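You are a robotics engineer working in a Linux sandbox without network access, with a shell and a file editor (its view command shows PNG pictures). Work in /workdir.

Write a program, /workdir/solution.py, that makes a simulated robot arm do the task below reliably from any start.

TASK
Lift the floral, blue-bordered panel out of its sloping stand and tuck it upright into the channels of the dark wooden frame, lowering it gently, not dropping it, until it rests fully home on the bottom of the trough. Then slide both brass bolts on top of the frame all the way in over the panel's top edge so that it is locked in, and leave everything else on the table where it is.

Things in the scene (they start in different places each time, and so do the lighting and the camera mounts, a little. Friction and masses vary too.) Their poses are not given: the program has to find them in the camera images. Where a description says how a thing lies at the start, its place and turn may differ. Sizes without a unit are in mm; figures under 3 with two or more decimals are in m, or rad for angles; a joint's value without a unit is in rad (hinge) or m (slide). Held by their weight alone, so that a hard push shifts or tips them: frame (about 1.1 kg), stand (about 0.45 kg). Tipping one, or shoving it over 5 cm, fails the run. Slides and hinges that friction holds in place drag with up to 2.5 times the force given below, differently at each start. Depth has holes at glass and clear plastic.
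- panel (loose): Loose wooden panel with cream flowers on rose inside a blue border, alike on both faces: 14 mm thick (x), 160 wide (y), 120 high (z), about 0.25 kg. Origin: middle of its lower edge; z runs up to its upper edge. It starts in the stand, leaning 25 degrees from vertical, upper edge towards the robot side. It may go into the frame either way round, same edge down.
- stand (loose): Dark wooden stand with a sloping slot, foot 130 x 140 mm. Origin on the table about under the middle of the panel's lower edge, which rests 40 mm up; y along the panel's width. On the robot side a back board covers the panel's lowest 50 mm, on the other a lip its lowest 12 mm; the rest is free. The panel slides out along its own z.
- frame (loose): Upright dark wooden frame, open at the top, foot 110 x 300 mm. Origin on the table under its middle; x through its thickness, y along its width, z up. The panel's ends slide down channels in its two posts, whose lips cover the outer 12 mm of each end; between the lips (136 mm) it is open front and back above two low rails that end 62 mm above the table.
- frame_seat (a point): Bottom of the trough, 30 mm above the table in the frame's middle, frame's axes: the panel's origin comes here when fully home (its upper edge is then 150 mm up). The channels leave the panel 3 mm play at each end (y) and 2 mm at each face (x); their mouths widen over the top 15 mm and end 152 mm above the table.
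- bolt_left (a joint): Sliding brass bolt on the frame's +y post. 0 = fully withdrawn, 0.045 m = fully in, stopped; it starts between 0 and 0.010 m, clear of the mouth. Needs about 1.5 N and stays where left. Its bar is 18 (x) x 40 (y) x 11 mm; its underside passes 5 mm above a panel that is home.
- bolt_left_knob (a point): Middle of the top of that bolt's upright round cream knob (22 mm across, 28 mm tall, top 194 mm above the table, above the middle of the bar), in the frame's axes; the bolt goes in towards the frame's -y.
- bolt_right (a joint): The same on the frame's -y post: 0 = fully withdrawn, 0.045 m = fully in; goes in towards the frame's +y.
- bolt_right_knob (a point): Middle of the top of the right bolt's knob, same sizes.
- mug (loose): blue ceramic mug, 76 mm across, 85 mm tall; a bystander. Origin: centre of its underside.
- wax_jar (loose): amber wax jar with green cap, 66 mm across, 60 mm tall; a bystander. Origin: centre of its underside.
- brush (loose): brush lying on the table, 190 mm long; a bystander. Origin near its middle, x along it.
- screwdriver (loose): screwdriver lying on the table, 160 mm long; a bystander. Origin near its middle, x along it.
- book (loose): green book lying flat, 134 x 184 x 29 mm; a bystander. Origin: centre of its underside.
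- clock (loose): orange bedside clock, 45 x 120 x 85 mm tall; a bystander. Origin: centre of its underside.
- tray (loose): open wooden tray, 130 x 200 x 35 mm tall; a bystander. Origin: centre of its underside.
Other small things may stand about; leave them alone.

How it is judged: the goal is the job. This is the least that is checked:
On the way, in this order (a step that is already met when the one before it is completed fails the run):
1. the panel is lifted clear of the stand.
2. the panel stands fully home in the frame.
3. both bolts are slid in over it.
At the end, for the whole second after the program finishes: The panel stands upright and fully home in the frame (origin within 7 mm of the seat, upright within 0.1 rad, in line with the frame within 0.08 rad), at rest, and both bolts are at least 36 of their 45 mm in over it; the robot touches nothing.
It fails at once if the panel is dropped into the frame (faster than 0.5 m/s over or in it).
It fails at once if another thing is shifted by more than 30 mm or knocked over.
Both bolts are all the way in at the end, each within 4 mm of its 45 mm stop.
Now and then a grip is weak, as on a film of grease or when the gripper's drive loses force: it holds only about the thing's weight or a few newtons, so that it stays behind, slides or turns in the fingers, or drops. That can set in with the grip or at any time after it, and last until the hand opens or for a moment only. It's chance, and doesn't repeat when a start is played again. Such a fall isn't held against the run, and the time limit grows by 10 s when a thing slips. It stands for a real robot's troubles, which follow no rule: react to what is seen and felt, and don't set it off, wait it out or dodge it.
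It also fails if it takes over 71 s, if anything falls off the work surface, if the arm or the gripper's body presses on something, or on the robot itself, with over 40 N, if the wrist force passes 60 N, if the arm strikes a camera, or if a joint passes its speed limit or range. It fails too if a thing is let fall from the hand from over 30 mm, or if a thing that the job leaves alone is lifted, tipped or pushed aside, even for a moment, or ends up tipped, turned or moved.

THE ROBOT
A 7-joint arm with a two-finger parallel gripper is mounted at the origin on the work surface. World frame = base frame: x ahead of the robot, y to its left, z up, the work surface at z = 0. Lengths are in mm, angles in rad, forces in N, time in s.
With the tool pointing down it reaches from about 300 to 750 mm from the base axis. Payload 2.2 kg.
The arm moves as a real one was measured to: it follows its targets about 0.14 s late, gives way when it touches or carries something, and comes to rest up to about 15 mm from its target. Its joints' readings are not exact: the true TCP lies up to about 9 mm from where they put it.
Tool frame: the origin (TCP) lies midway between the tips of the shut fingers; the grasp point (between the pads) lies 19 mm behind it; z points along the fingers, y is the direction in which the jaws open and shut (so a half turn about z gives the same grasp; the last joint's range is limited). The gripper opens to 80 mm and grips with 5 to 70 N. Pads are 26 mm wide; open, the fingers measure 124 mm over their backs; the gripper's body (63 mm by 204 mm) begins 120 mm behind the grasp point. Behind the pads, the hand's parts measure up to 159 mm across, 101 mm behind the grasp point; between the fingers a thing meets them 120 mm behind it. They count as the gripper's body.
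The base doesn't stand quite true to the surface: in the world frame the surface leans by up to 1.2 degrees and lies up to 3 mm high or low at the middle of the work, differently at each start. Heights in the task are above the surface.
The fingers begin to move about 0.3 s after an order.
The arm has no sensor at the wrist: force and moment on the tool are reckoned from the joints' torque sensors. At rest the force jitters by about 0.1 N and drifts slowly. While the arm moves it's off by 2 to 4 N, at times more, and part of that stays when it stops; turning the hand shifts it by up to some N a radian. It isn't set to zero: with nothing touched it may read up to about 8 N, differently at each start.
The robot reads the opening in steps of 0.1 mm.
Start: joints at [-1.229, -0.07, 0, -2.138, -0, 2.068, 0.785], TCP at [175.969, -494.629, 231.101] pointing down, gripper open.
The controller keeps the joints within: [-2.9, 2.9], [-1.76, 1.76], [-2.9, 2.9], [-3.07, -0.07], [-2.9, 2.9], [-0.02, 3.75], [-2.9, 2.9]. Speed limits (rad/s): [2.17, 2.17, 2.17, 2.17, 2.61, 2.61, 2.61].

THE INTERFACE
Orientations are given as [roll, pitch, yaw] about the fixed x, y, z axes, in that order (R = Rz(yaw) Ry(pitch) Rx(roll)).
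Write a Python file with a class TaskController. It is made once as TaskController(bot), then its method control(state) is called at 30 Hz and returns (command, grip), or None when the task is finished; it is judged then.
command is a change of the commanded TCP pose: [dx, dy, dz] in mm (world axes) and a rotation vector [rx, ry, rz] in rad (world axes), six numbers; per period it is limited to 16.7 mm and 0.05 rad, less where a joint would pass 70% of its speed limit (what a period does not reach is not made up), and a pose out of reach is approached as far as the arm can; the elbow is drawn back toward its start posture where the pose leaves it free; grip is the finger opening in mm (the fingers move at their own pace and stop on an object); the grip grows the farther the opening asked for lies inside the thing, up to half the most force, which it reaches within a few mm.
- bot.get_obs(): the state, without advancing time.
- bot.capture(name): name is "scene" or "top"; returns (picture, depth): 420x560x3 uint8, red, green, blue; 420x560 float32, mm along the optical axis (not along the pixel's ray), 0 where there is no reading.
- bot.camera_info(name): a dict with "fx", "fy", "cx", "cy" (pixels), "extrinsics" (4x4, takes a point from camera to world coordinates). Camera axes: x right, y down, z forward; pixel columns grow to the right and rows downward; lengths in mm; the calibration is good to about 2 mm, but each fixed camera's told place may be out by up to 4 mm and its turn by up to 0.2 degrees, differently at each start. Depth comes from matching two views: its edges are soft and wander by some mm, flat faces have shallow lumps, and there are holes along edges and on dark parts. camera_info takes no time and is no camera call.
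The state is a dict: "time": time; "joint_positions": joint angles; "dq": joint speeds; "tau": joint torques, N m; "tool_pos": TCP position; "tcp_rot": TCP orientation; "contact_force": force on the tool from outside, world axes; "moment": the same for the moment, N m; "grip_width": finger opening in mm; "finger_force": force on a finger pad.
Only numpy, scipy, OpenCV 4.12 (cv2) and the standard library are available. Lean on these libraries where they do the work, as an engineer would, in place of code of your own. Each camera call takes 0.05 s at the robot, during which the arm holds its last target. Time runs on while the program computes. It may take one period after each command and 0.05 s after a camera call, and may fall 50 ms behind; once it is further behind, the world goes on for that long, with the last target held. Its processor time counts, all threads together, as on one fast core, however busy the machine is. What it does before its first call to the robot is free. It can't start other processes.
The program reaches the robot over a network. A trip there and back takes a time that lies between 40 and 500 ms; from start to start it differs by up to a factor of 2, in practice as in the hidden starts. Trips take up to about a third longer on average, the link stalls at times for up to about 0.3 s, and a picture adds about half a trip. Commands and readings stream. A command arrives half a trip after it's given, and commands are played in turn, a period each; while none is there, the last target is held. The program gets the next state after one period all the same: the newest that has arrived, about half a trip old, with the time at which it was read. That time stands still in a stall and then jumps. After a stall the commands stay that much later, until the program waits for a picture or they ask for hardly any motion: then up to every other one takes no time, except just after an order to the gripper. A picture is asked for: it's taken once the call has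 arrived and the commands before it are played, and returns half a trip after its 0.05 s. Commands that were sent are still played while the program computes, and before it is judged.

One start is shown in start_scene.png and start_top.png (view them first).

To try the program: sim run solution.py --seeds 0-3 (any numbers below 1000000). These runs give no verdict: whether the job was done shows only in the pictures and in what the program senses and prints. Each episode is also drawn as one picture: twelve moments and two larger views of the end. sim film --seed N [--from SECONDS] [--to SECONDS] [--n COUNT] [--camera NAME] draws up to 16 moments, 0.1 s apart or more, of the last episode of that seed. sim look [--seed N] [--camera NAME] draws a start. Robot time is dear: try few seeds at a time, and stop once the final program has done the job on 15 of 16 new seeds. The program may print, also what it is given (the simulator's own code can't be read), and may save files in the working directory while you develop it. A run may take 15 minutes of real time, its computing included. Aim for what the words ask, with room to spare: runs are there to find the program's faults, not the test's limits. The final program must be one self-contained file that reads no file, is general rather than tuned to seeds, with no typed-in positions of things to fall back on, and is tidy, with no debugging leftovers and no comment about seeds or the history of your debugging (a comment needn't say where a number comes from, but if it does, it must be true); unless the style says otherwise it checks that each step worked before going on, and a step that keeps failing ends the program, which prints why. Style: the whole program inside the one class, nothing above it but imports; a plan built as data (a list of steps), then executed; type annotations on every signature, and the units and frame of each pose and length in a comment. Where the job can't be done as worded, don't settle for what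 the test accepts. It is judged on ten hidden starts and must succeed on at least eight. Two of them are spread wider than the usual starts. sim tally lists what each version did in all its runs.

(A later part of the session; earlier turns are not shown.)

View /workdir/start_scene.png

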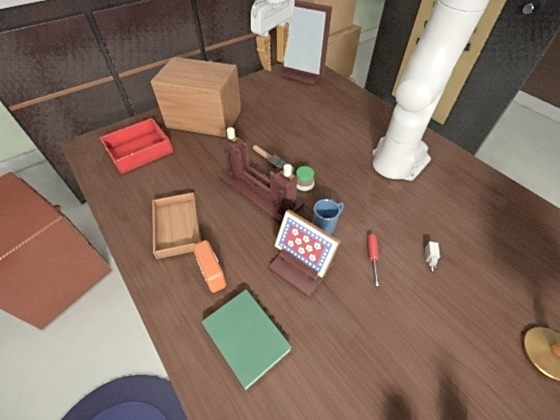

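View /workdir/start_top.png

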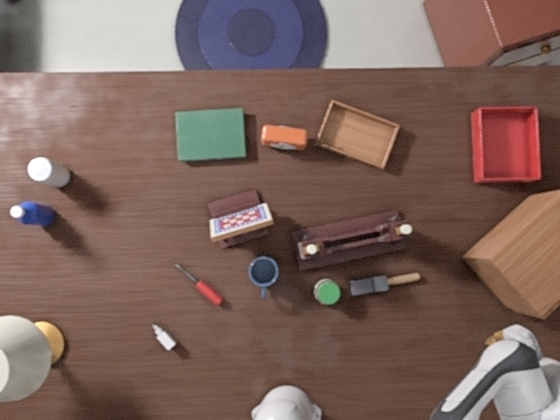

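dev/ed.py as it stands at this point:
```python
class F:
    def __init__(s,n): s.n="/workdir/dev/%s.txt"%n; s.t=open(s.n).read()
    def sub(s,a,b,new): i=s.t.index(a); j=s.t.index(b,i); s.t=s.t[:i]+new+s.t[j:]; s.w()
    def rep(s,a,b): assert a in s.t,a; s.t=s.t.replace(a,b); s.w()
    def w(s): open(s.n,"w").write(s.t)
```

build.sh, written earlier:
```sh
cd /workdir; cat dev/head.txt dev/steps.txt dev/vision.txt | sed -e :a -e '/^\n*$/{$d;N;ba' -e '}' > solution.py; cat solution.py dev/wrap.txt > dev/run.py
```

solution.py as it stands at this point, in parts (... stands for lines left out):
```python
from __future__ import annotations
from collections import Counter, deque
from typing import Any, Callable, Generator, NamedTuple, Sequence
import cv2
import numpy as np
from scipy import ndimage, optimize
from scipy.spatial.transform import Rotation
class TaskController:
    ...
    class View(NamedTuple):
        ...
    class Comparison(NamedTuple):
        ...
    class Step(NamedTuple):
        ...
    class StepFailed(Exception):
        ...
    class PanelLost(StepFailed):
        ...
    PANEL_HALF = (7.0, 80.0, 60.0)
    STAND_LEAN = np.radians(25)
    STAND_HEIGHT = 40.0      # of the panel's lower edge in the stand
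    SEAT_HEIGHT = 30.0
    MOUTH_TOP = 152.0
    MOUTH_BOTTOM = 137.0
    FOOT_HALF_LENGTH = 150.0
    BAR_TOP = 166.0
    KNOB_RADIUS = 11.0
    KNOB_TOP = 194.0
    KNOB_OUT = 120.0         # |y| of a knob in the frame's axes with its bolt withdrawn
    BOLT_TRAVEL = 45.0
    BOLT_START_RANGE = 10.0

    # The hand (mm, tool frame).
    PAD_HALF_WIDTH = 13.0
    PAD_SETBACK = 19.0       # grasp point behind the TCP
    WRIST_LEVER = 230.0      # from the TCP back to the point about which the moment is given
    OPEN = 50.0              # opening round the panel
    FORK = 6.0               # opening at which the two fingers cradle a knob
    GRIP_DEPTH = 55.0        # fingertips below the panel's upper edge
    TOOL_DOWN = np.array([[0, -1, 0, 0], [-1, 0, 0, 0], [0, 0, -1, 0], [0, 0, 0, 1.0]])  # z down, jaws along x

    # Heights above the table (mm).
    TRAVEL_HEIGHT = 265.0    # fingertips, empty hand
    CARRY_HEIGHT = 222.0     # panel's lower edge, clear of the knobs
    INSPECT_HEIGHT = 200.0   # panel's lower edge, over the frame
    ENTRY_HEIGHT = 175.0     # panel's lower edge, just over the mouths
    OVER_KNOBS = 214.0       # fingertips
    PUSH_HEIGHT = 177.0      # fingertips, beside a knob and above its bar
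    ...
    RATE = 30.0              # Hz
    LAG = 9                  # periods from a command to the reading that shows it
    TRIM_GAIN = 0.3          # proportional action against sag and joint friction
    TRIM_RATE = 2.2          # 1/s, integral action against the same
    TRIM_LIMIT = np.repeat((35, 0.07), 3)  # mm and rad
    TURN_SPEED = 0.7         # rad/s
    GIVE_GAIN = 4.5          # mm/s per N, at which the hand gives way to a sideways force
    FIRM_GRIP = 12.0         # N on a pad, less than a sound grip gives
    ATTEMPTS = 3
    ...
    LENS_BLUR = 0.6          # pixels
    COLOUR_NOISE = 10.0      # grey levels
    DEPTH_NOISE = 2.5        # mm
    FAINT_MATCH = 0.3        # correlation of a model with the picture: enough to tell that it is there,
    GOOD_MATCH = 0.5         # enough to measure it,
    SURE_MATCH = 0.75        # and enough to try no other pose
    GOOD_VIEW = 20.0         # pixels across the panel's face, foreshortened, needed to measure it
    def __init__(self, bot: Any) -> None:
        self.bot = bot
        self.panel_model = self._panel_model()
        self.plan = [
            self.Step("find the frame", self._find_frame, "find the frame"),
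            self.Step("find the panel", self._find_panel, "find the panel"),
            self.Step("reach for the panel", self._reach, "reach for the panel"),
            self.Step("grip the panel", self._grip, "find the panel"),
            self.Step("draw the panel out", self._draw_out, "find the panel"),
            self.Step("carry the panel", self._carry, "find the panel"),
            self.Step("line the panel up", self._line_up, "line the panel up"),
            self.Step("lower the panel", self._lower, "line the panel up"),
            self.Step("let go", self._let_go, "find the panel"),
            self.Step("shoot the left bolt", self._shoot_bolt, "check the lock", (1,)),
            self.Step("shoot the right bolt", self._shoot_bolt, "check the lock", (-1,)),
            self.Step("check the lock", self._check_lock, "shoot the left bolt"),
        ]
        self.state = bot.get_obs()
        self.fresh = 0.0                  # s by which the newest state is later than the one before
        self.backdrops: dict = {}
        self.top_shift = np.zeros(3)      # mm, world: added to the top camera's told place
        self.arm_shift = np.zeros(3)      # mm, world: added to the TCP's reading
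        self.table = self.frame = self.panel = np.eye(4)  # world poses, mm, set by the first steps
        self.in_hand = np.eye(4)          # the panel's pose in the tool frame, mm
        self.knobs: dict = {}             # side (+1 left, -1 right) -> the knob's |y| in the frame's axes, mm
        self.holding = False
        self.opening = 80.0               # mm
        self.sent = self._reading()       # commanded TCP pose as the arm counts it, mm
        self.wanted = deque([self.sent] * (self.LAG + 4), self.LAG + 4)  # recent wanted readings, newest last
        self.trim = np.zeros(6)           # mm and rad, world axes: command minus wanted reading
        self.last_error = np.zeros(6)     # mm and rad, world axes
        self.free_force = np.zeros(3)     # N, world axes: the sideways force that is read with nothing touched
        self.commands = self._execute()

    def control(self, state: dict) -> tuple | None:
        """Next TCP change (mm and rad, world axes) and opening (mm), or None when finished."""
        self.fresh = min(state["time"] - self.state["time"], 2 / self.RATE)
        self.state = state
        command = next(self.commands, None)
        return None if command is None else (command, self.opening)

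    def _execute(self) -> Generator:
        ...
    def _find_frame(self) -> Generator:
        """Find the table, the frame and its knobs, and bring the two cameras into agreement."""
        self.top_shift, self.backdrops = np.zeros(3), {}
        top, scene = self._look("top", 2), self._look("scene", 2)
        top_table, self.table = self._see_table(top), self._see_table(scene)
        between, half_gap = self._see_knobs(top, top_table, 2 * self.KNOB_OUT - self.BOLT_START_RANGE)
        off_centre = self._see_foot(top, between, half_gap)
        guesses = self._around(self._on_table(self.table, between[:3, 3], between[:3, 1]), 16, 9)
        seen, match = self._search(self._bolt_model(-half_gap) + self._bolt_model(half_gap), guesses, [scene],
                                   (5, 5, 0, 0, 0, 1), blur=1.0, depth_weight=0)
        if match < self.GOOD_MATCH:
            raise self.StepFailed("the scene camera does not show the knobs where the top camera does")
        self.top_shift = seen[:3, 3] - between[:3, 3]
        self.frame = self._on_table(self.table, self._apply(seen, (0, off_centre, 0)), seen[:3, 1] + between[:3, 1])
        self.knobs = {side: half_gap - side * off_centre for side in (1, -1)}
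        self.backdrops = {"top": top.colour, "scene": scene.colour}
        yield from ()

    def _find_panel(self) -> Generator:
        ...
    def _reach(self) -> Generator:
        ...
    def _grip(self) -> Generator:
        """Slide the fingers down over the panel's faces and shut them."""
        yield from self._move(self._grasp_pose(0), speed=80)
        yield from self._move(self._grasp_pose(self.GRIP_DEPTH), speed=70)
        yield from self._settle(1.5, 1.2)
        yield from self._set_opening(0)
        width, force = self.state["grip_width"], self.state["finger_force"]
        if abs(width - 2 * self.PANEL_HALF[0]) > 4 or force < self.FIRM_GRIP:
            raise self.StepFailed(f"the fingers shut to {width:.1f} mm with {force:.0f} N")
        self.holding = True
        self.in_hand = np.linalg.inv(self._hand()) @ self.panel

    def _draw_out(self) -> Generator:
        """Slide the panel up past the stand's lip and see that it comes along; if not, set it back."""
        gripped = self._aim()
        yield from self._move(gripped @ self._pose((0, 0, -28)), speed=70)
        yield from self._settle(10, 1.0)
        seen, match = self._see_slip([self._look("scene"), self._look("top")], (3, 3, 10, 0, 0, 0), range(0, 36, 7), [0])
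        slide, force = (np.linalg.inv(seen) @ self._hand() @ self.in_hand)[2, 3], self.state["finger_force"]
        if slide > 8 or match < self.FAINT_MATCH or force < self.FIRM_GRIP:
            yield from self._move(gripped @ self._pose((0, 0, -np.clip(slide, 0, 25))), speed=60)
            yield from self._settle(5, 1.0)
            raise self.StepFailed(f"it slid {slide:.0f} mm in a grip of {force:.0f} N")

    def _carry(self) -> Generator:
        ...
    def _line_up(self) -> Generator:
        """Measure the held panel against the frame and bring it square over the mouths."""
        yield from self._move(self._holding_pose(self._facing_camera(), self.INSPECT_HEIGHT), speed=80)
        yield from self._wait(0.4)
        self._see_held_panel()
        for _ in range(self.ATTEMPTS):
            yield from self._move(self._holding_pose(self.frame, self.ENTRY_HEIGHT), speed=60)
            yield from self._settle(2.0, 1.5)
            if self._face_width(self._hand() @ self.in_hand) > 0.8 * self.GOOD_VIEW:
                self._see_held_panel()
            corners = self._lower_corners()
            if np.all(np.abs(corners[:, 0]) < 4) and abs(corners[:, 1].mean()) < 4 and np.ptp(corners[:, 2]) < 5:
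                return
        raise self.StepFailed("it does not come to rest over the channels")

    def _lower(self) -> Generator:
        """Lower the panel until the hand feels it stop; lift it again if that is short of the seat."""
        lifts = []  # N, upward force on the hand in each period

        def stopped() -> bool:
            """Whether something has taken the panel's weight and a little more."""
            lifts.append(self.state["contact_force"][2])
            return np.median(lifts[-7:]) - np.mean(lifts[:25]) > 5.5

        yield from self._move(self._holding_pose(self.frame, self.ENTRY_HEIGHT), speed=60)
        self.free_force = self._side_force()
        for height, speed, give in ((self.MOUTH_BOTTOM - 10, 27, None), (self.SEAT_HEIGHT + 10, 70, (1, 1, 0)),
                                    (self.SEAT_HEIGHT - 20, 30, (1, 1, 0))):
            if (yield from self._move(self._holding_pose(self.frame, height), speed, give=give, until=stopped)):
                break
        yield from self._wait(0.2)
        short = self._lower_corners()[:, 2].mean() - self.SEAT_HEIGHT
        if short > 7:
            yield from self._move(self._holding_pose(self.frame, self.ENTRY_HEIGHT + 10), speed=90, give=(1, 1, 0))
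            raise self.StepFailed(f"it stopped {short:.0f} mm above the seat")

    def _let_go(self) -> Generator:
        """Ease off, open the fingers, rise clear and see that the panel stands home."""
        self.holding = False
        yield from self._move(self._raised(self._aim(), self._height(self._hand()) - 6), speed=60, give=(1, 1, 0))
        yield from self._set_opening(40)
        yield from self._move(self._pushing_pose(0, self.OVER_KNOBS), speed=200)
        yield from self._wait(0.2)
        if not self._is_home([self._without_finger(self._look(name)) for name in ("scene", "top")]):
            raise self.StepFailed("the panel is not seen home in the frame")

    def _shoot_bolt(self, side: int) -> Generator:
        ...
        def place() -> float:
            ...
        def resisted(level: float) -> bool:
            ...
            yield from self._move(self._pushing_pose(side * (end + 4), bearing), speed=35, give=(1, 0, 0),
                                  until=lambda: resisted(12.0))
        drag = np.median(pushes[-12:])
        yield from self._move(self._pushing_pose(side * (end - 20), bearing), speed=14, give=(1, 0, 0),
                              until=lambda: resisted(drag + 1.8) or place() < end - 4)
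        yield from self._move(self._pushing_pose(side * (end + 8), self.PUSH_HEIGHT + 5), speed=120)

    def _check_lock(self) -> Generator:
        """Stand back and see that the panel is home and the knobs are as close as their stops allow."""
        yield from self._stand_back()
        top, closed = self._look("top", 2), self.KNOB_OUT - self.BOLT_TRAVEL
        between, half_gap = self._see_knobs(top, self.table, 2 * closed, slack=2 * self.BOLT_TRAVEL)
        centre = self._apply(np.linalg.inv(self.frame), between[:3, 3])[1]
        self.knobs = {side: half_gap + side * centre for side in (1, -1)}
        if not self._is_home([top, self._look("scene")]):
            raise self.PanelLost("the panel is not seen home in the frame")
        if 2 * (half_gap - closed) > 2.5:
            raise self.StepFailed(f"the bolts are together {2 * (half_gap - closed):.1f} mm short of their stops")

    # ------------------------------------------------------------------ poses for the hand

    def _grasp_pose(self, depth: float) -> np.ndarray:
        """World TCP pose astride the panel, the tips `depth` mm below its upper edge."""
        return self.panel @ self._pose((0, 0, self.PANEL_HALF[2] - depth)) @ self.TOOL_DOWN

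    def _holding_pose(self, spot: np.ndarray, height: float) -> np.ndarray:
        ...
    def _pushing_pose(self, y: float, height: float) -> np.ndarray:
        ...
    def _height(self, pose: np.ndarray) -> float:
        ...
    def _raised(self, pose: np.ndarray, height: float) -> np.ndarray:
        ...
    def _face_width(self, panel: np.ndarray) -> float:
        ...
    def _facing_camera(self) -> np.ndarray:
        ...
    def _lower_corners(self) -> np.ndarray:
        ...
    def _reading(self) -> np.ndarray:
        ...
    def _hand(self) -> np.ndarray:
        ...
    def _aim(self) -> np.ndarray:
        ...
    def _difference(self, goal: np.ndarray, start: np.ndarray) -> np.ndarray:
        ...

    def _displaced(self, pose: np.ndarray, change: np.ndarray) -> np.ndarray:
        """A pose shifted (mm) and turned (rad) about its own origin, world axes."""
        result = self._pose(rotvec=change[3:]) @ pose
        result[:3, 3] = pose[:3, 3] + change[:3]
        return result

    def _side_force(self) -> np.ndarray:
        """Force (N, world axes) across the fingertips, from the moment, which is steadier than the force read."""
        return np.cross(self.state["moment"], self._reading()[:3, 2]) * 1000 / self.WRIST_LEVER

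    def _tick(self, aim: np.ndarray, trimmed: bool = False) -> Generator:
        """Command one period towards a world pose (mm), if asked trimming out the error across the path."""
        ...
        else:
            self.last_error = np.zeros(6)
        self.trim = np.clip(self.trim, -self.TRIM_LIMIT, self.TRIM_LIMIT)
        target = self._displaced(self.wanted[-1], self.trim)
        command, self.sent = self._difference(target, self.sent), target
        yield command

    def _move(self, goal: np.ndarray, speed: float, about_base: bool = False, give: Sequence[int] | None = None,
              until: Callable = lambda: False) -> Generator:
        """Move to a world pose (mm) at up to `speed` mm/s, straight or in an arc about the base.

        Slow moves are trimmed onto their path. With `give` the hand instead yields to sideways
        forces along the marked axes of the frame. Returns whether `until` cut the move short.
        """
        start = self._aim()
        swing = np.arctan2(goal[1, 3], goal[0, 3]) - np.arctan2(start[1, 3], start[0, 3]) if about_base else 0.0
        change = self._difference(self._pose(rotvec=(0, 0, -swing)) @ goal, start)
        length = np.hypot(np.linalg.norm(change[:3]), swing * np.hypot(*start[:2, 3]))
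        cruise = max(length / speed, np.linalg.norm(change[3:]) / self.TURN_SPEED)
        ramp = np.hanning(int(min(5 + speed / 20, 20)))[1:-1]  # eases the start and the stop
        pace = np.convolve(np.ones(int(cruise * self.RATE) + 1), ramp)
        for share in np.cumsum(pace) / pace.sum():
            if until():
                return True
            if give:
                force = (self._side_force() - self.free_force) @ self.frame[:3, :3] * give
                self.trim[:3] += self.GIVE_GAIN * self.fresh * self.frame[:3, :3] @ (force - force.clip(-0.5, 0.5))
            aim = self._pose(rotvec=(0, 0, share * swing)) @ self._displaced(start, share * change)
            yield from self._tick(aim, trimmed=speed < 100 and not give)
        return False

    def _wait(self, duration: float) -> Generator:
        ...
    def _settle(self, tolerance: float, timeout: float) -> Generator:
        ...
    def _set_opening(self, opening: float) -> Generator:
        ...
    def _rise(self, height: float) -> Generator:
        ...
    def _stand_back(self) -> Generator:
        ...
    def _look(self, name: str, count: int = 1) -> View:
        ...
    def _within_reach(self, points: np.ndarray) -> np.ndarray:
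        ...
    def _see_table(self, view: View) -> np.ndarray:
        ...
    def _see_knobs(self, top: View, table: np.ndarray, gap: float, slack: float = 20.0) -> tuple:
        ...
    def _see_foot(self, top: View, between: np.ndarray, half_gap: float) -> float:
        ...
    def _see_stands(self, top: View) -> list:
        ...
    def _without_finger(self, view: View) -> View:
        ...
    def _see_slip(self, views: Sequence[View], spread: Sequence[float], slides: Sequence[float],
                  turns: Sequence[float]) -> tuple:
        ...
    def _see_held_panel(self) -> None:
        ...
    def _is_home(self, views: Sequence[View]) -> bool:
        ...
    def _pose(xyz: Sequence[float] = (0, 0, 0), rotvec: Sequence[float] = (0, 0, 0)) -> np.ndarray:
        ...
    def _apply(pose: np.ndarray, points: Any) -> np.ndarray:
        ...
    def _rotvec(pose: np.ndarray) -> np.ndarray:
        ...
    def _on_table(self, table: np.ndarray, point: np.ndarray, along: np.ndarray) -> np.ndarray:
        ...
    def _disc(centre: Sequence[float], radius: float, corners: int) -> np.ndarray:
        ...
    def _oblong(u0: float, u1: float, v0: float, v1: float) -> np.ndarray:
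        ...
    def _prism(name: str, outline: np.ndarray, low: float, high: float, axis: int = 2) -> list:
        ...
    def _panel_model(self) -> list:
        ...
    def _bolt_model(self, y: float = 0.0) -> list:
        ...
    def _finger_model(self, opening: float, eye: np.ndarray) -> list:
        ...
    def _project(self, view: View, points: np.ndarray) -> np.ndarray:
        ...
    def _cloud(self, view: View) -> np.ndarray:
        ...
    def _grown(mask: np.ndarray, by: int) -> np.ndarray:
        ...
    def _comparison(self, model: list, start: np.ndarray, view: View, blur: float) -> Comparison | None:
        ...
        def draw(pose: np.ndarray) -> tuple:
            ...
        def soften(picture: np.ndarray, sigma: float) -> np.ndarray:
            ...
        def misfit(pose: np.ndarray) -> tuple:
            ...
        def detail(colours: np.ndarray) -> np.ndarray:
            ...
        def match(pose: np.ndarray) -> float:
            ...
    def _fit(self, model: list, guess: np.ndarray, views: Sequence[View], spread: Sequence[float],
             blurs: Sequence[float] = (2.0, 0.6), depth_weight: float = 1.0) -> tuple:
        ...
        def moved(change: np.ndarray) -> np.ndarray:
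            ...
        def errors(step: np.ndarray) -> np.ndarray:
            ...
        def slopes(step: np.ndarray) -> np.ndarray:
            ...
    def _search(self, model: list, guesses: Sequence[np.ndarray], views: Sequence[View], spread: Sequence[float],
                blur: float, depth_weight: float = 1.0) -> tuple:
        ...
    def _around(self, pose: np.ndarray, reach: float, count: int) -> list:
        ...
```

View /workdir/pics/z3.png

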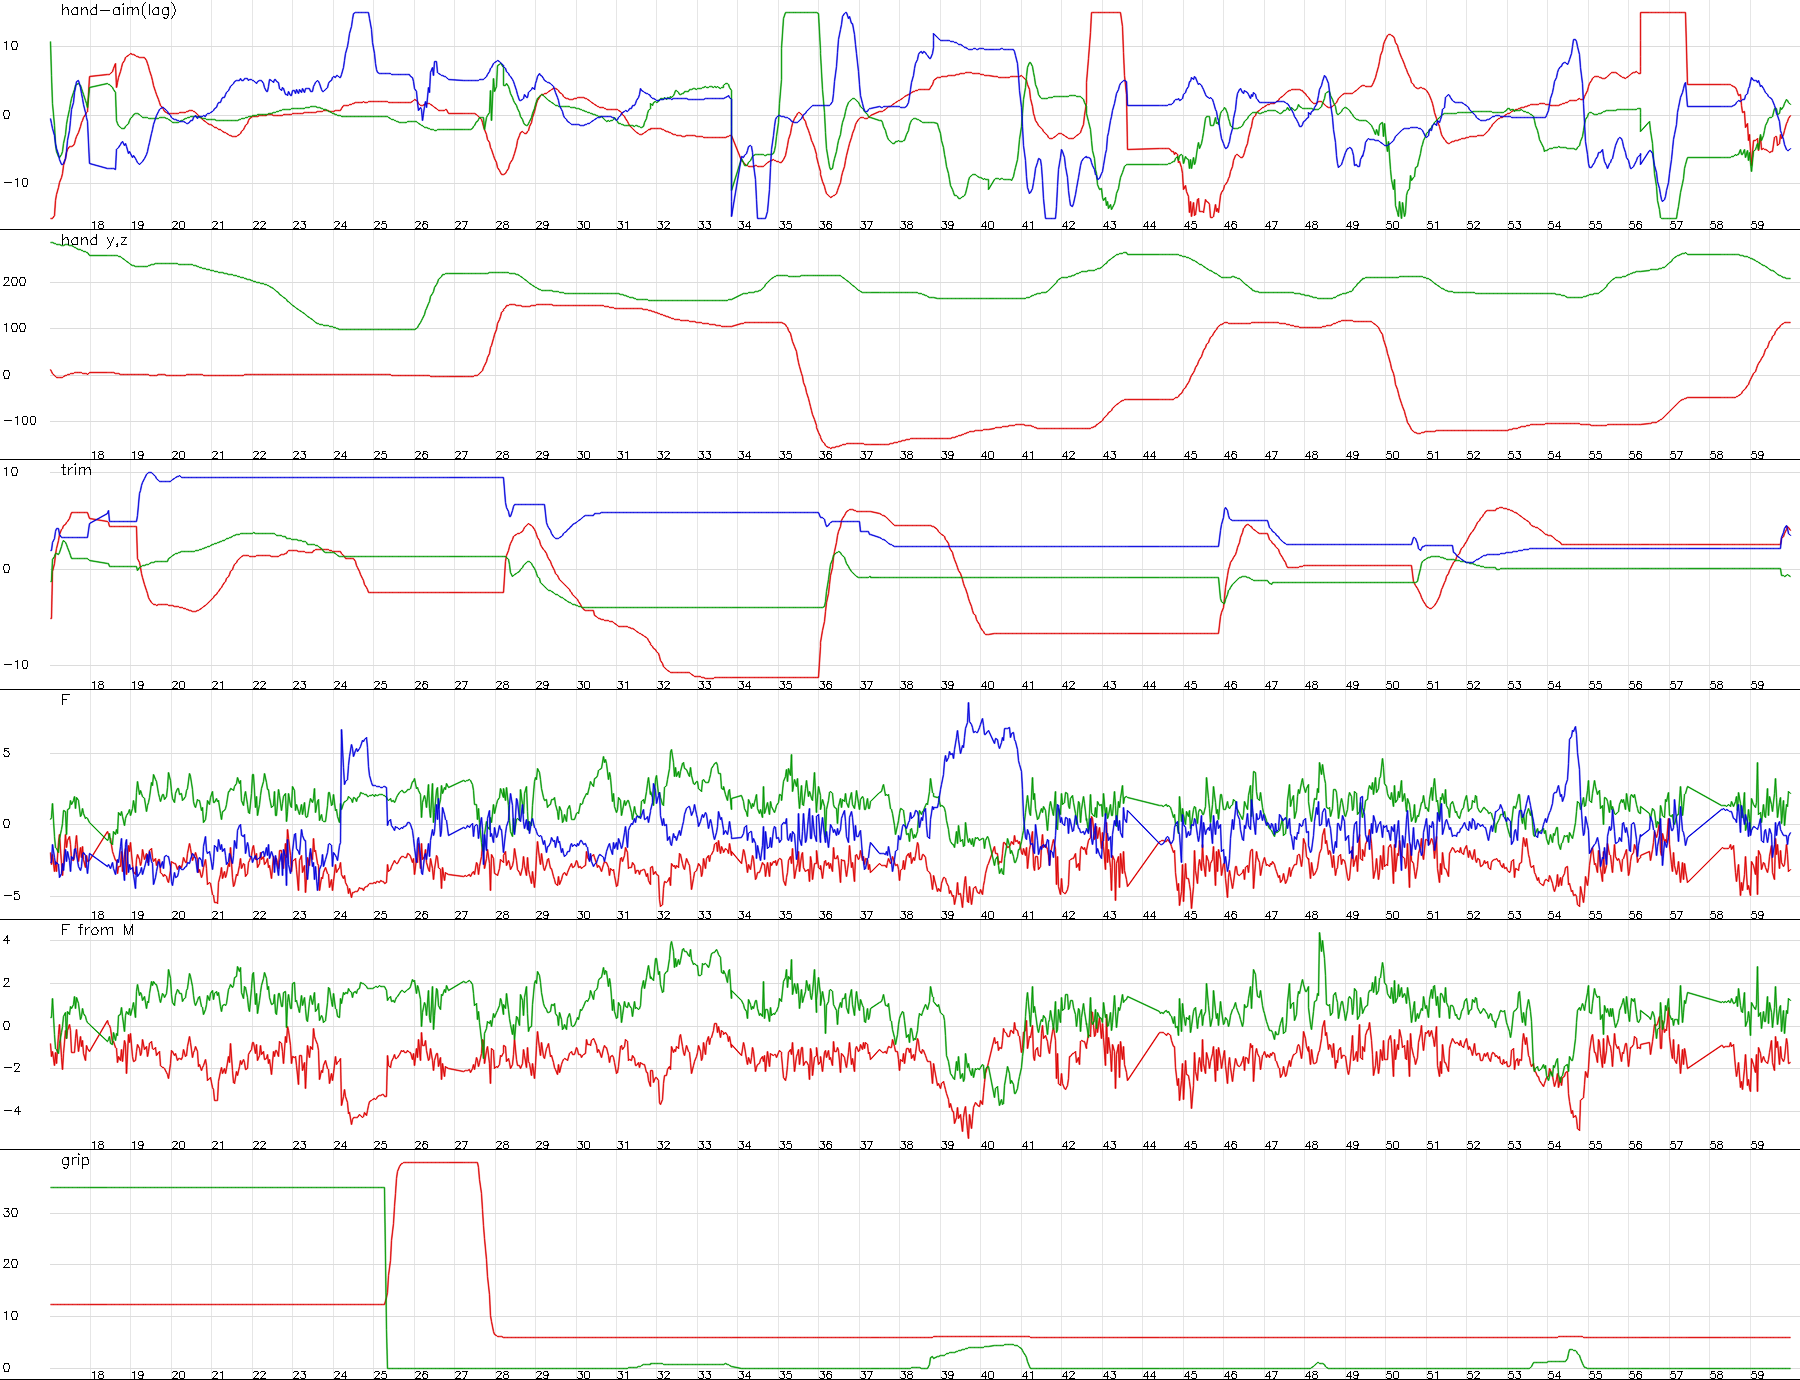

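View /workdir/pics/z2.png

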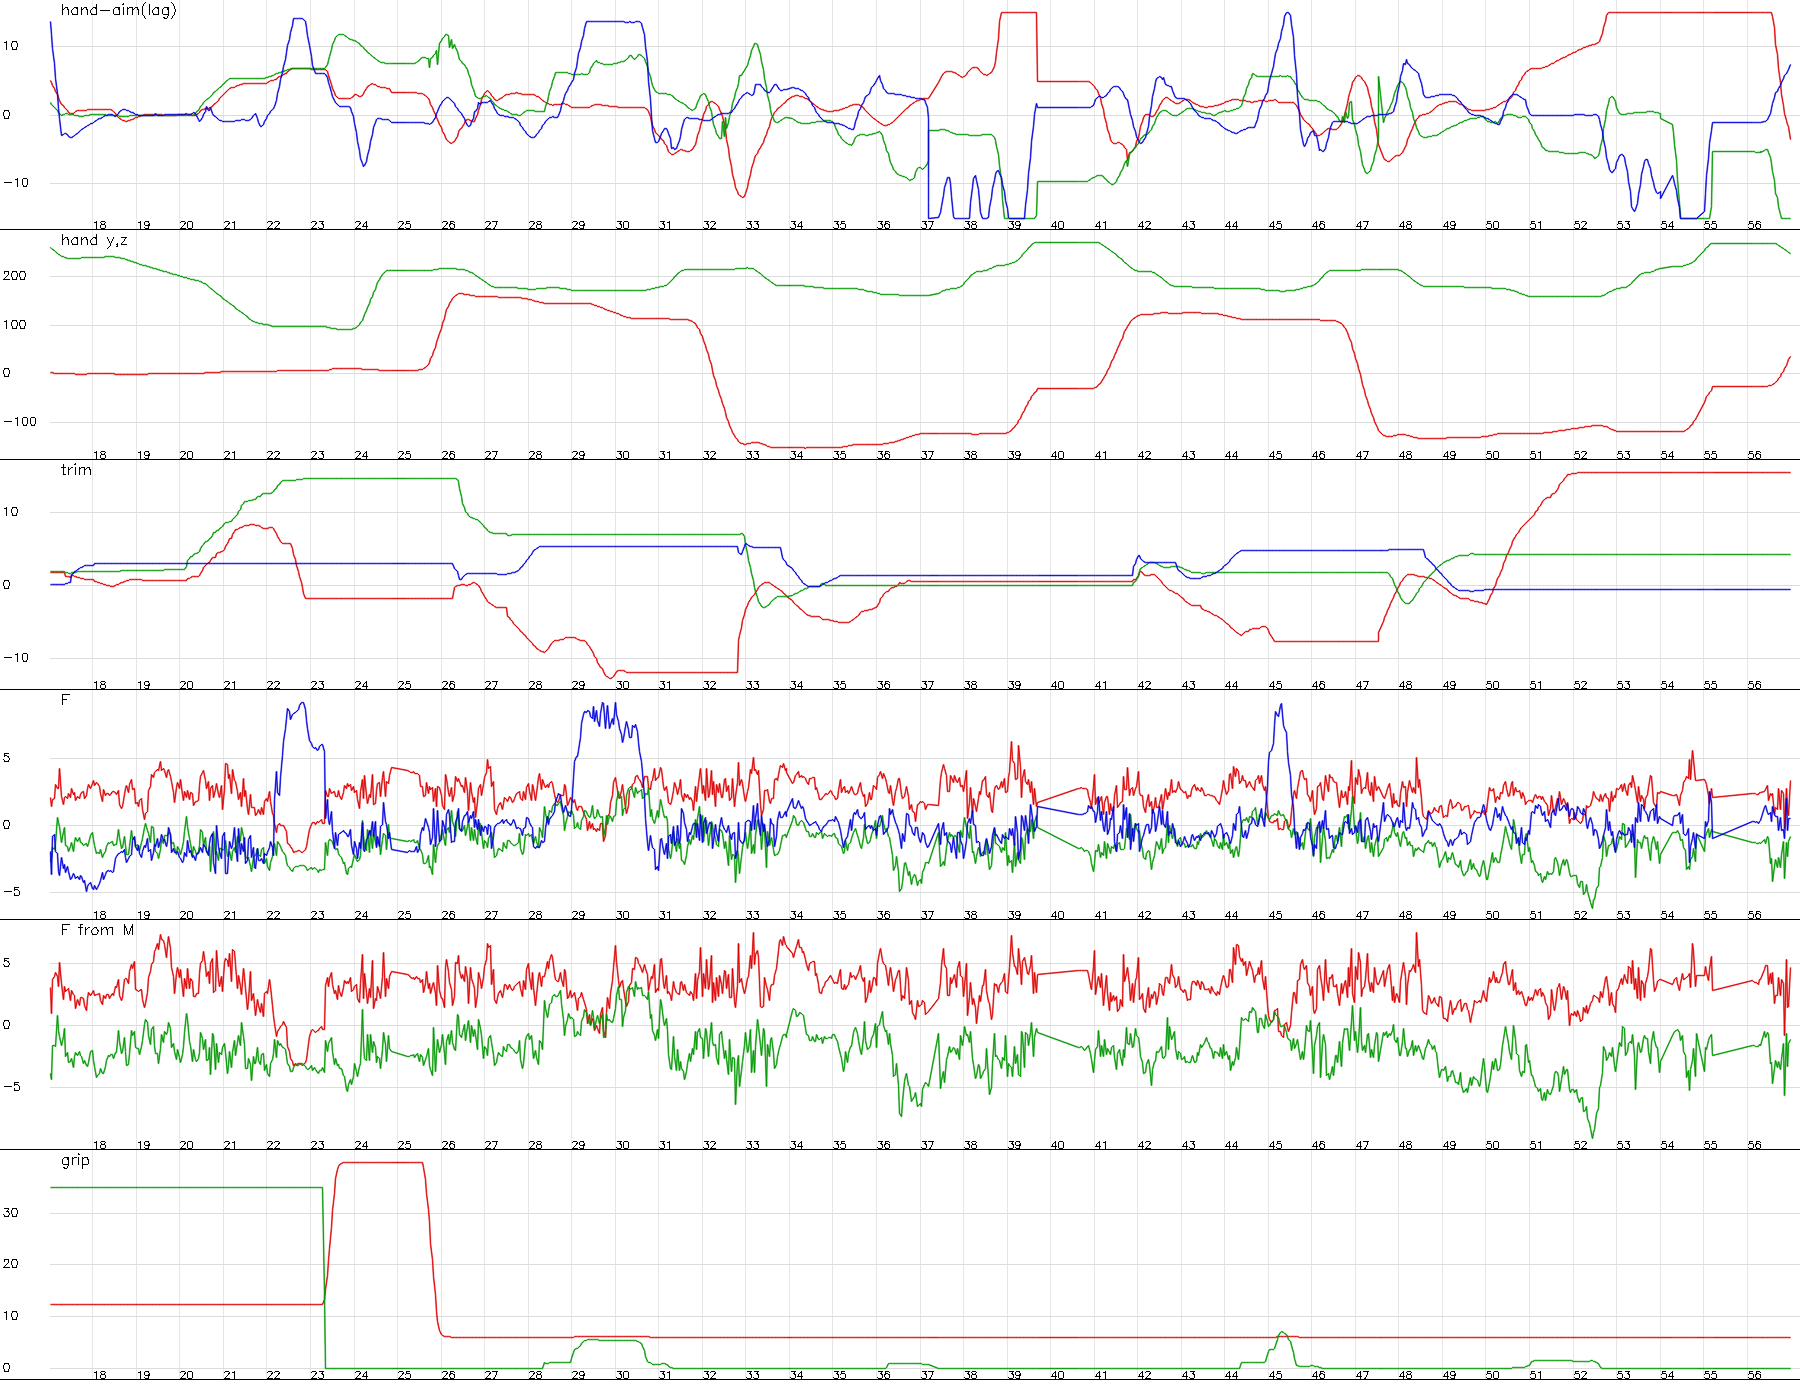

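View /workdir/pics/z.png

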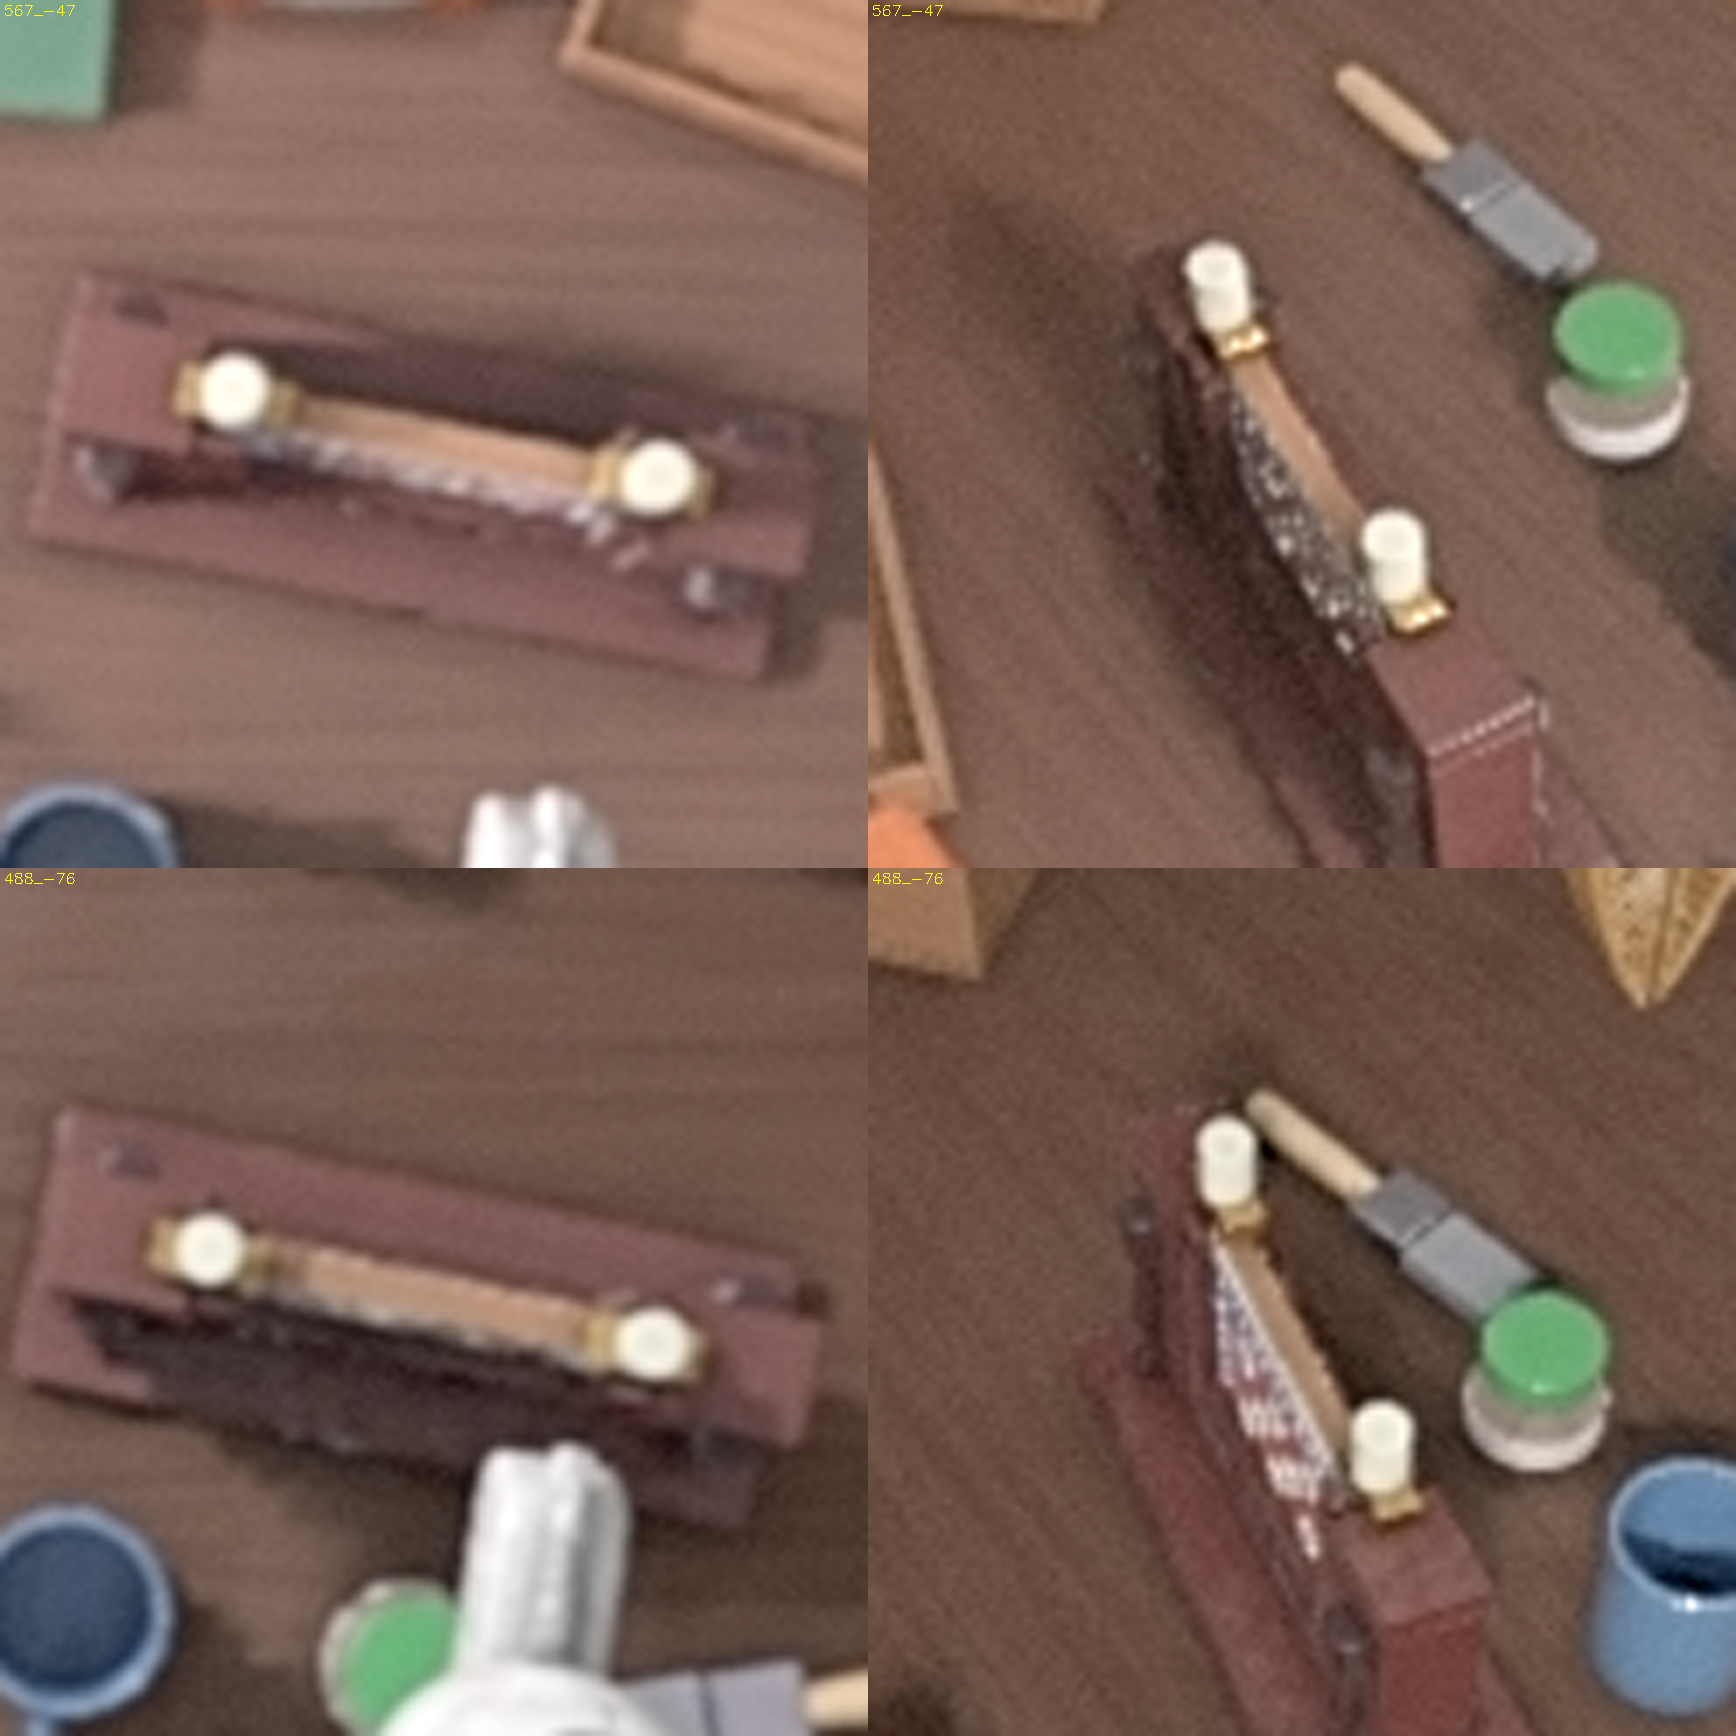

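```bash
cd /workdir/dev; python3 - <<'E'
from ed import F
s=F("steps")
s.sub("        yield from self._move(self._holding_pose(self.frame, self.ENTRY_HEIGHT), speed=60)\n        self.free_force","    def _check_lock",'''        # Below the mouths the channels steer the panel, and trimming would only fight them.
        for height, speed, trimmed in ((self.MOUTH_BOTTOM - 8, 27, True), (self.SEAT_HEIGHT + 8, 70, False),
                                       (self.SEAT_HEIGHT - 20, 30, False)):
            if (yield from self._move(self._holding_pose(self.frame, height), speed, trimmed, until=stopped)):
                break
        yield from self._wait(0.2)
        short = self._lower_corners()[:, 2].mean() - self.SEAT_HEIGHT
        if short > 7:
            yield from self._move(self._holding_pose(self.frame, self.INSPECT_HEIGHT), speed=110)
            raise self.StepFailed(f"it stopped {short:.0f} mm above the seat")

    def _let_go(self) -> Generator:
        """Ease off, open the fingers, rise clear and see that the panel stands home."""
        self.holding = False
        yield from self._move(self._raised(self._aim(), self._height(self._hand()) - 6), speed=60)
        yield from self._set_opening(40)
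        yield from self._move(self._pushing_pose(0, self.OVER_KNOBS), speed=200)
        yield from self._wait(0.2)
        if not self._is_home([self._without_finger(self._look(name)) for name in ("scene", "top")]):
            raise self.StepFailed("the panel is not seen home in the frame")

    def _shoot_bolt(self, side: int) -> Generator:
        """Feel for one bolt's knob with the side of the fingers and push it to its stop (side +1: left).

        The frame slides almost as easily as the bolt, so the fingertips bear down on the bolt's bar
        meanwhile. Places are |y| of the TCP in the frame's axes.
        """
        places = []  # mm, at each fresh reading of the last stretch

        def place() -> float:
            """Where the TCP is (mm)."""
            return side * self._apply(np.linalg.inv(self.frame), self._hand()[:3, 3])[1]

        def at_stop() -> bool:
            """Whether the hand has come to a halt about where the stop should be, or has passed it."""
            if self.fresh > 0:
                places.append(place())
            halted = len(places) > 8 and places[-8] - places[-1] < 1.0
            return place() < end + (2.5 if halted else -3.0)

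        contact = self.knobs[side] + self.KNOB_RADIUS + self.PAD_HALF_WIDTH
        self.opening = self.FORK
        yield from self._rise(self.OVER_KNOBS)
        yield from self._move(self._pushing_pose(side * (contact + 14), self.OVER_KNOBS), speed=300)
        yield from self._move(self._pushing_pose(side * (contact + 14), self.PUSH_HEIGHT), speed=70, trimmed=True)
        yield from self._settle(2.5, 1.0)
        if self.state["finger_force"] > self.TOUCH:
            raise self.StepFailed("the fingers came down on something")
        if not (yield from self._move(self._pushing_pose(side * (contact - 26), self.PUSH_HEIGHT), speed=22,
                                      trimmed=True, until=lambda: self.state["finger_force"] > self.TOUCH)):
            raise self.StepFailed("the knob was not felt")
        end = place() - self.travels[side]
        yield from self._move(self._raised(self._aim(), self.BAR_TOP - 20), speed=20,
                              until=lambda: self.state["finger_force"] > self.BEARING)
        bearing = self._height(self._aim())
        if side * self._apply(np.linalg.inv(self.frame), self._aim()[:3, 3])[1] > end + 3:
            yield from self._move(self._pushing_pose(side * (end + 3), bearing), speed=35)
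        yield from self._move(self._pushing_pose(side * (end - 24), bearing), speed=14, until=at_stop)
        yield from self._move(self._pushing_pose(side * (end + 6), self.PUSH_HEIGHT + 8), speed=120)

''')
s.sub("        centre = self._apply(np.linalg.inv(self.frame), between","    # ------------------------------------------------------------------ poses for",'''        centre, short = self._apply(np.linalg.inv(self.frame), between[:3, 3])[1], 2 * (half_gap - closed)
        self.frame = between @ self._pose((0, -centre, 0))
        self.knobs = {side: half_gap + side * centre for side in (1, -1)}
        # The frame may have slid a little, so either bolt may lack a little more than it seems to.
        self.travels = {side: min(max(self.knobs[side] - closed + 3, 0), short) for side in (1, -1)}
        if not self._is_home([top, self._look("scene")]):
            raise self.PanelLost("the panel is not seen home in the frame")
        if short > 3.2:
            raise self.StepFailed(f"the bolts are together {short:.1f} mm short of their stops")

''')
s.rep("        self.backdrops = {\"top\"","        self.travels = {side: y - self.KNOB_OUT + self.BOLT_TRAVEL for side, y in self.knobs.items()}\n        self.backdrops = {\"top\"")
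s.sub("    def _side_force","    def _tick","")
s.sub("    def _move(","        start = self._aim()",'''    def _move(self, goal: np.ndarray, speed: float, trimmed: bool = False, about_base: bool = False,
              until: Callable = lambda: False) -> Generator:
        """Move to a world pose (mm) at up to `speed` mm/s, straight or in an arc about the base.

        Returns whether `until` cut the move short.
        """
''')
s.sub("            if give:","            aim = self._pose(rotvec","")
s.rep("trimmed=speed < 100 and not give","trimmed")
s.rep("self._grasp_pose(0), speed=80)","self._grasp_pose(0), speed=80, trimmed=True)")
s.rep("self._grasp_pose(self.GRIP_DEPTH), speed=70)","self._grasp_pose(self.GRIP_DEPTH), speed=70, trimmed=True)")
s.rep("(0, 0, -28)), speed=70)","(0, 0, -28)), speed=70, trimmed=True)")
s.rep("self.INSPECT_HEIGHT), speed=80)","self.INSPECT_HEIGHT), speed=80, trimmed=True)")
s.rep("self.ENTRY_HEIGHT), speed=60)","self.ENTRY_HEIGHT), speed=60, trimmed=True)")
h=F("head")
h.sub("    GIVE_GAIN","    FIRM_GRIP","    TOUCH = 0.25             # N on a pad: the fingers have met something\n    BEARING = 2.4            # N on a pad: they are also pressing on a bolt's bar\n")
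h.sub("    WRIST_LEVER","    OPEN =","")
h.sub("        self.free_force","        self.commands","")
h.rep("        self.holding = False","        self.travels: dict = {}           # side -> how far that bolt has yet to go, mm\n        self.holding = False")
E
cd ..; sh dev/build.sh; sim run dev/run.py --seeds 4,5,7,8 2>&1 | grep -v "^    [0-9.]* > \(find\|carry\)"
```

```text
seed 4: ran (46.84 s, 1.62 s of it while the program computed)
  peaks (forces smoothed over 0.04 s; joint_speed as a share of its limit): {'wrist_N': 8.61, 'joint_speed': 0.54}
  printed:
         knobs half gap 111.0 [565.3 -48.2   4.   -0.4   0.8 -10.7]
         foot -0.5
         search q 0.83 [567.3 -46.6   3.7  -0.2   0.7 -10.4] cpu 0.64
         fit panel q 0.82 [-0.8  0.8  0.   0.   0.   0.7] cpu 0.20 view 13
    1.5 > reach for the panel
         fit fin q 0.62 [-1.2  4.8 -6.  -0.   0.   0. ] cpu 0.11 
    8.4 > grip the panel
    12.6 > draw the panel out
         fit panel q 0.86 [ 0.3 -0.4  1.4  0.   0.   0. ] cpu 0.23 view 38
    17.0 > line the panel up
         fit panel q 0.82 [5.9 3.2 2.5 0.5 0.7 0.3] cpu 0.18 view 20
         corners [-17.1  82.4 199.2  26.5 -71.6 197.4] shift [-0.7  6.5  5.7] inhand [-0.3 -1.1 -5.2  0.3  0.6  0.4]
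    19.9 > lower the panel
         lowered [  2.2  82.4  33.7   1.7 -77.6  32.8]
    24.1 > let go
         fit panel q 0.61 [-0.9 -1.   0.4  0.  -0.  -0. ] cpu 0.07 view 9
    26.7 > shoot the left bolt
    33.8 > shoot the right bolt
    42.3 > check the lock
         knobs half gap 74.8 [ 0.5  1.3  0.   0.  -0.   0.1]
         fit panel q 0.59 [-1.4 -3.5 -2.4  0.  -0.   0. ] cpu 0.06 view 9
    45.4 s: the panel is home and both bolts are in.
    saved 568_-47
seed 5: ran (62.43 s, 2.31 s of it while the program computed)
  peaks (forces smoothed over 0.04 s; joint_speed as a share of its limit): {'wrist_N': 11.68, 'joint_speed': 0.67}
  printed:
         knobs half gap 115.7 [489.4 -69.7  -9.4   1.    0.  -12.5]
         foot -2.75
         search q 0.93 [488.4 -73.   -4.3   0.9   0.2 -12.1] cpu 0.63
         fit panel q 0.92 [-1.1  9.2  0.   0.  -0.   1.6] cpu 0.20 view 13
    1.5 > reach for the panel
         fit fin q 0.71 [-1.8  6.5  1.3 -0.  -0.   0. ] cpu 0.13 
    7.6 > grip the panel
    10.9 > draw the panel out
         fit panel q 0.81 [  2.4  -2.  -22.2   0.    0.    0. ] cpu 0.27 view 38
    13.3 s: could not draw the panel out: it slid 22 mm in a grip of 16 N
         fit panel q 0.91 [ -2.   -1.5 -84.6   0.    0.    0. ] cpu 0.17 view 10
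         fit panel q 0.91 [ 2.3 10.7  0.7  0.3 -1.1  0.9] cpu 0.38 view 14
    17.6 > reach for the panel
         fit fin q 0.75 [-0.1 -1.2 -1.9  0.  -0.  -0. ] cpu 0.11 
    21.6 > grip the panel
    24.9 > draw the panel out
         fit panel q 0.93 [ 0.9  0.3  0.7  0.  -0.  -0. ] cpu 0.15 view 41
    29.4 > line the panel up
         fit panel q 0.91 [5.9 2.8 2.2 0.2 1.  0.3] cpu 0.12 view 20
         corners [-10.7  83.4 200.7  16.8 -74.2 198.7] shift [1.3 4.9 0.6] inhand [-0.4 -0.1 -5.5  0.1  1.   0.4]
    32.0 > lower the panel
         lowered [  4.7  79.7  31.8   4.3 -80.3  32. ]
    36.4 > let go
         fit panel q 0.79 [ 2.9 -1.1  0.9  0.   0.   0. ] cpu 0.08 view 11
    39.4 > shoot the left bolt
    47.9 > shoot the right bolt
    57.9 > check the lock
         knobs half gap 75.1 [ 1.7  1.2  0.   0.   0.  -0.2]
         fit panel q 0.80 [ 2.8 -3.4 -2.8 -0.  -0.  -0. ] cpu 0.09 view 11
    60.9 s: the panel is home and both bolts are in.
    saved 489_-76
seed 7: ran (50.1 s, 2.17 s of it while the program computed)
  peaks (forces smoothed over 0.04 s; joint_speed as a share of its limit): {'wrist_N': 6.27, 'joint_speed': 0.7}
  printed:
         knobs half gap 116.4 [496.4 217.4   0.6   0.9  -0.7  -6.7]
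         foot -2.75
         search q 0.81 [492.6 215.2   0.5   1.   -0.3  -7. ] cpu 1.11
         fit panel q 0.90 [-1.7  1.   0.   0.   0.   1.7] cpu 0.19 view 14
    1.9 > reach for the panel
         fit fin q 0.41 [-2.6  6.5  0.1 -0.   0.   0. ] cpu 0.11 
    6.7 > grip the panel
    10.3 > draw the panel out
         fit panel q 0.90 [ 0.   0.1  1.  -0.   0.   0. ] cpu 0.13 view 35
    15.2 > line the panel up
         fit panel q 0.78 [0.9 2.  3.4 0.1 0.3 0.4] cpu 0.16 view 30
         corners [ -3.3  82.5 205.   -2.5 -77.5 204.8] shift [-5.7  3.5  0.6] inhand [-0.1 -0.4 -5.2  0.   0.3  0.3]
         fit panel q 0.77 [-0.2 -0.1  0.1 -0.2  0.1 -0.3] cpu 0.12 view 28
         corners [ -0.   79.3 175.6  -0.9 -80.7 176. ] shift [-5.8  3.5  0.8] inhand [-0.2 -0.5 -5.2 -0.1  0.5  0. ]
    18.2 > lower the panel
         lowered [  4.1  81.5  32.5   3.8 -78.5  32.5]
    22.5 > let go
         fit panel q 0.78 [ 3.1  0.9  2.  -0.   0.   0. ] cpu 0.12 view 20
    25.0 > shoot the left bolt
    30.4 s: could not shoot the left bolt: the knob was not felt
    30.4 > check the lock
         knobs half gap 116.6 [-1.4  2.3  0.  -0.   0.  -0. ]
         fit panel q 0.84 [ 3.1  0.1 -0.3 -0.   0.   0. ] cpu 0.07 view 20
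    33.6 s: could not check the lock: the bolts are together 83.2 mm short of their stops
    33.6 > shoot the left bolt
    39.5 s: could not shoot the left bolt: the knob was not felt
    39.5 > check the lock
         knobs half gap 116.5 [-0.1  2.3  0.   0.  -0.   0. ]
         fit panel q 0.79 [ 3.2  0.3 -0.2 -0.  -0.  -0. ] cpu 0.10 view 20
    42.7 s: could not check the lock: the bolts are together 82.9 mm short of their stops
    42.7 > shoot the left bolt
    48.6 s: could not shoot the left bolt: the knob was not felt
    Stopping: this step keeps failing.
    saved 491_213
seed 8: ran (49.74 s, 2.89 s of it while the program computed)
  peaks (forces smoothed over 0.04 s; joint_speed as a share of its limit): {'wrist_N': 8.3, 'joint_speed': 0.63}
  printed:
         knobs half gap 115.4 [ 612.9 -216.3    2.6   -0.1    0.3    7.2]
         foot -3.75
         search q 0.82 [ 613.9 -219.6   -3.5   -0.3    0.3    7.3] cpu 0.61
         fit panel q 0.83 [-1.7  0.9 -0.  -0.  -0.  -0.4] cpu 0.25 view 16
    1.8 > reach for the panel
         fit fin q 0.67 [-0.6  3.4  1.8 -0.  -0.  -0. ] cpu 0.12 
    8.0 > grip the panel
    12.2 > draw the panel out
         fit panel q 0.85 [ 0.5  0.5  1.5 -0.  -0.  -0. ] cpu 0.15 view 40
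    16.9 > line the panel up
         fit panel q 0.71 [6.8 3.8 3.6 0.2 0.3 0.7] cpu 0.16 view 21
         fit panel q 0.71 [ 6.8  7.5  4.7 10.4  0.2  0.6] cpu 0.19 view 21
         fit panel q 0.71 [ 6.9  4.  15.8  0.4  0.2  0.7] cpu 0.16 view 21
         fit panel q 0.71 [6.8 3.8 3.6 0.2 0.3 0.7] cpu 0.14 view 21
         search q 0.71 [ 622.9 -219.2  254.9   -0.4    1.5   14.2] cpu 0.74
         corners [ -3.6  80.6 198.   15.9 -78.2 198.5] shift [3.8 6.1 0.2] inhand [-0.1 -0.9 -5.3 -0.2  0.2  0.8]
         fit panel q 0.60 [ 0.4 -0.3  1.4 -0.5 -0.   0.2] cpu 0.21 view 18
         fit panel q 0.61 [  0.5   5.8 -10.9   9.7  -0.2   0.3] cpu 0.16 view 18
         fit panel q 0.61 [  0.3  -0.6 -11.3  -0.1  -0.1   0.2] cpu 0.19 view 18
         fit panel q 0.60 [ 0.4 -0.3  1.4 -0.5 -0.   0.2] cpu 0.18 view 18
         search q 0.61 [ 615.3 -223.2  232.3   -0.7    0.2    7.6] cpu 0.75
         corners [ -0.6  78.5 175.5   0.1 -81.5 177.2] shift [4.2 6.1 1.6] inhand [-0.  -1.1 -5.3 -0.6  0.2  1. ]
    20.6 > lower the panel
         lowered [  3.8  80.   34.    3.2 -80.   34.4]
    25.9 > let go
         fit panel q 0.74 [ 1.2 -2.4  0.5  0.   0.  -0. ] cpu 0.06 view 14
    28.9 > shoot the left bolt
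    36.4 > shoot the right bolt
    44.6 > check the lock
         knobs half gap 75.3 [ 0.4 -0.7 -0.   0.  -0.  -0.3]
         fit panel q 0.70 [-0.8 -6.5 -4.1  0.   0.   0. ] cpu 0.12 view 14
    48.2 s: the panel is home and both bolts are in.
    saved 615_-223
seed 4 drawn, picture: /workdir/pics/film_27_4.png
seed 5 drawn, picture: /workdir/pics/film_27_5.png
seed 7 drawn, picture: /workdir/pics/film_27_7.png
seed 8 drawn, picture: /workdir/pics/film_27_8.png
4 run
```

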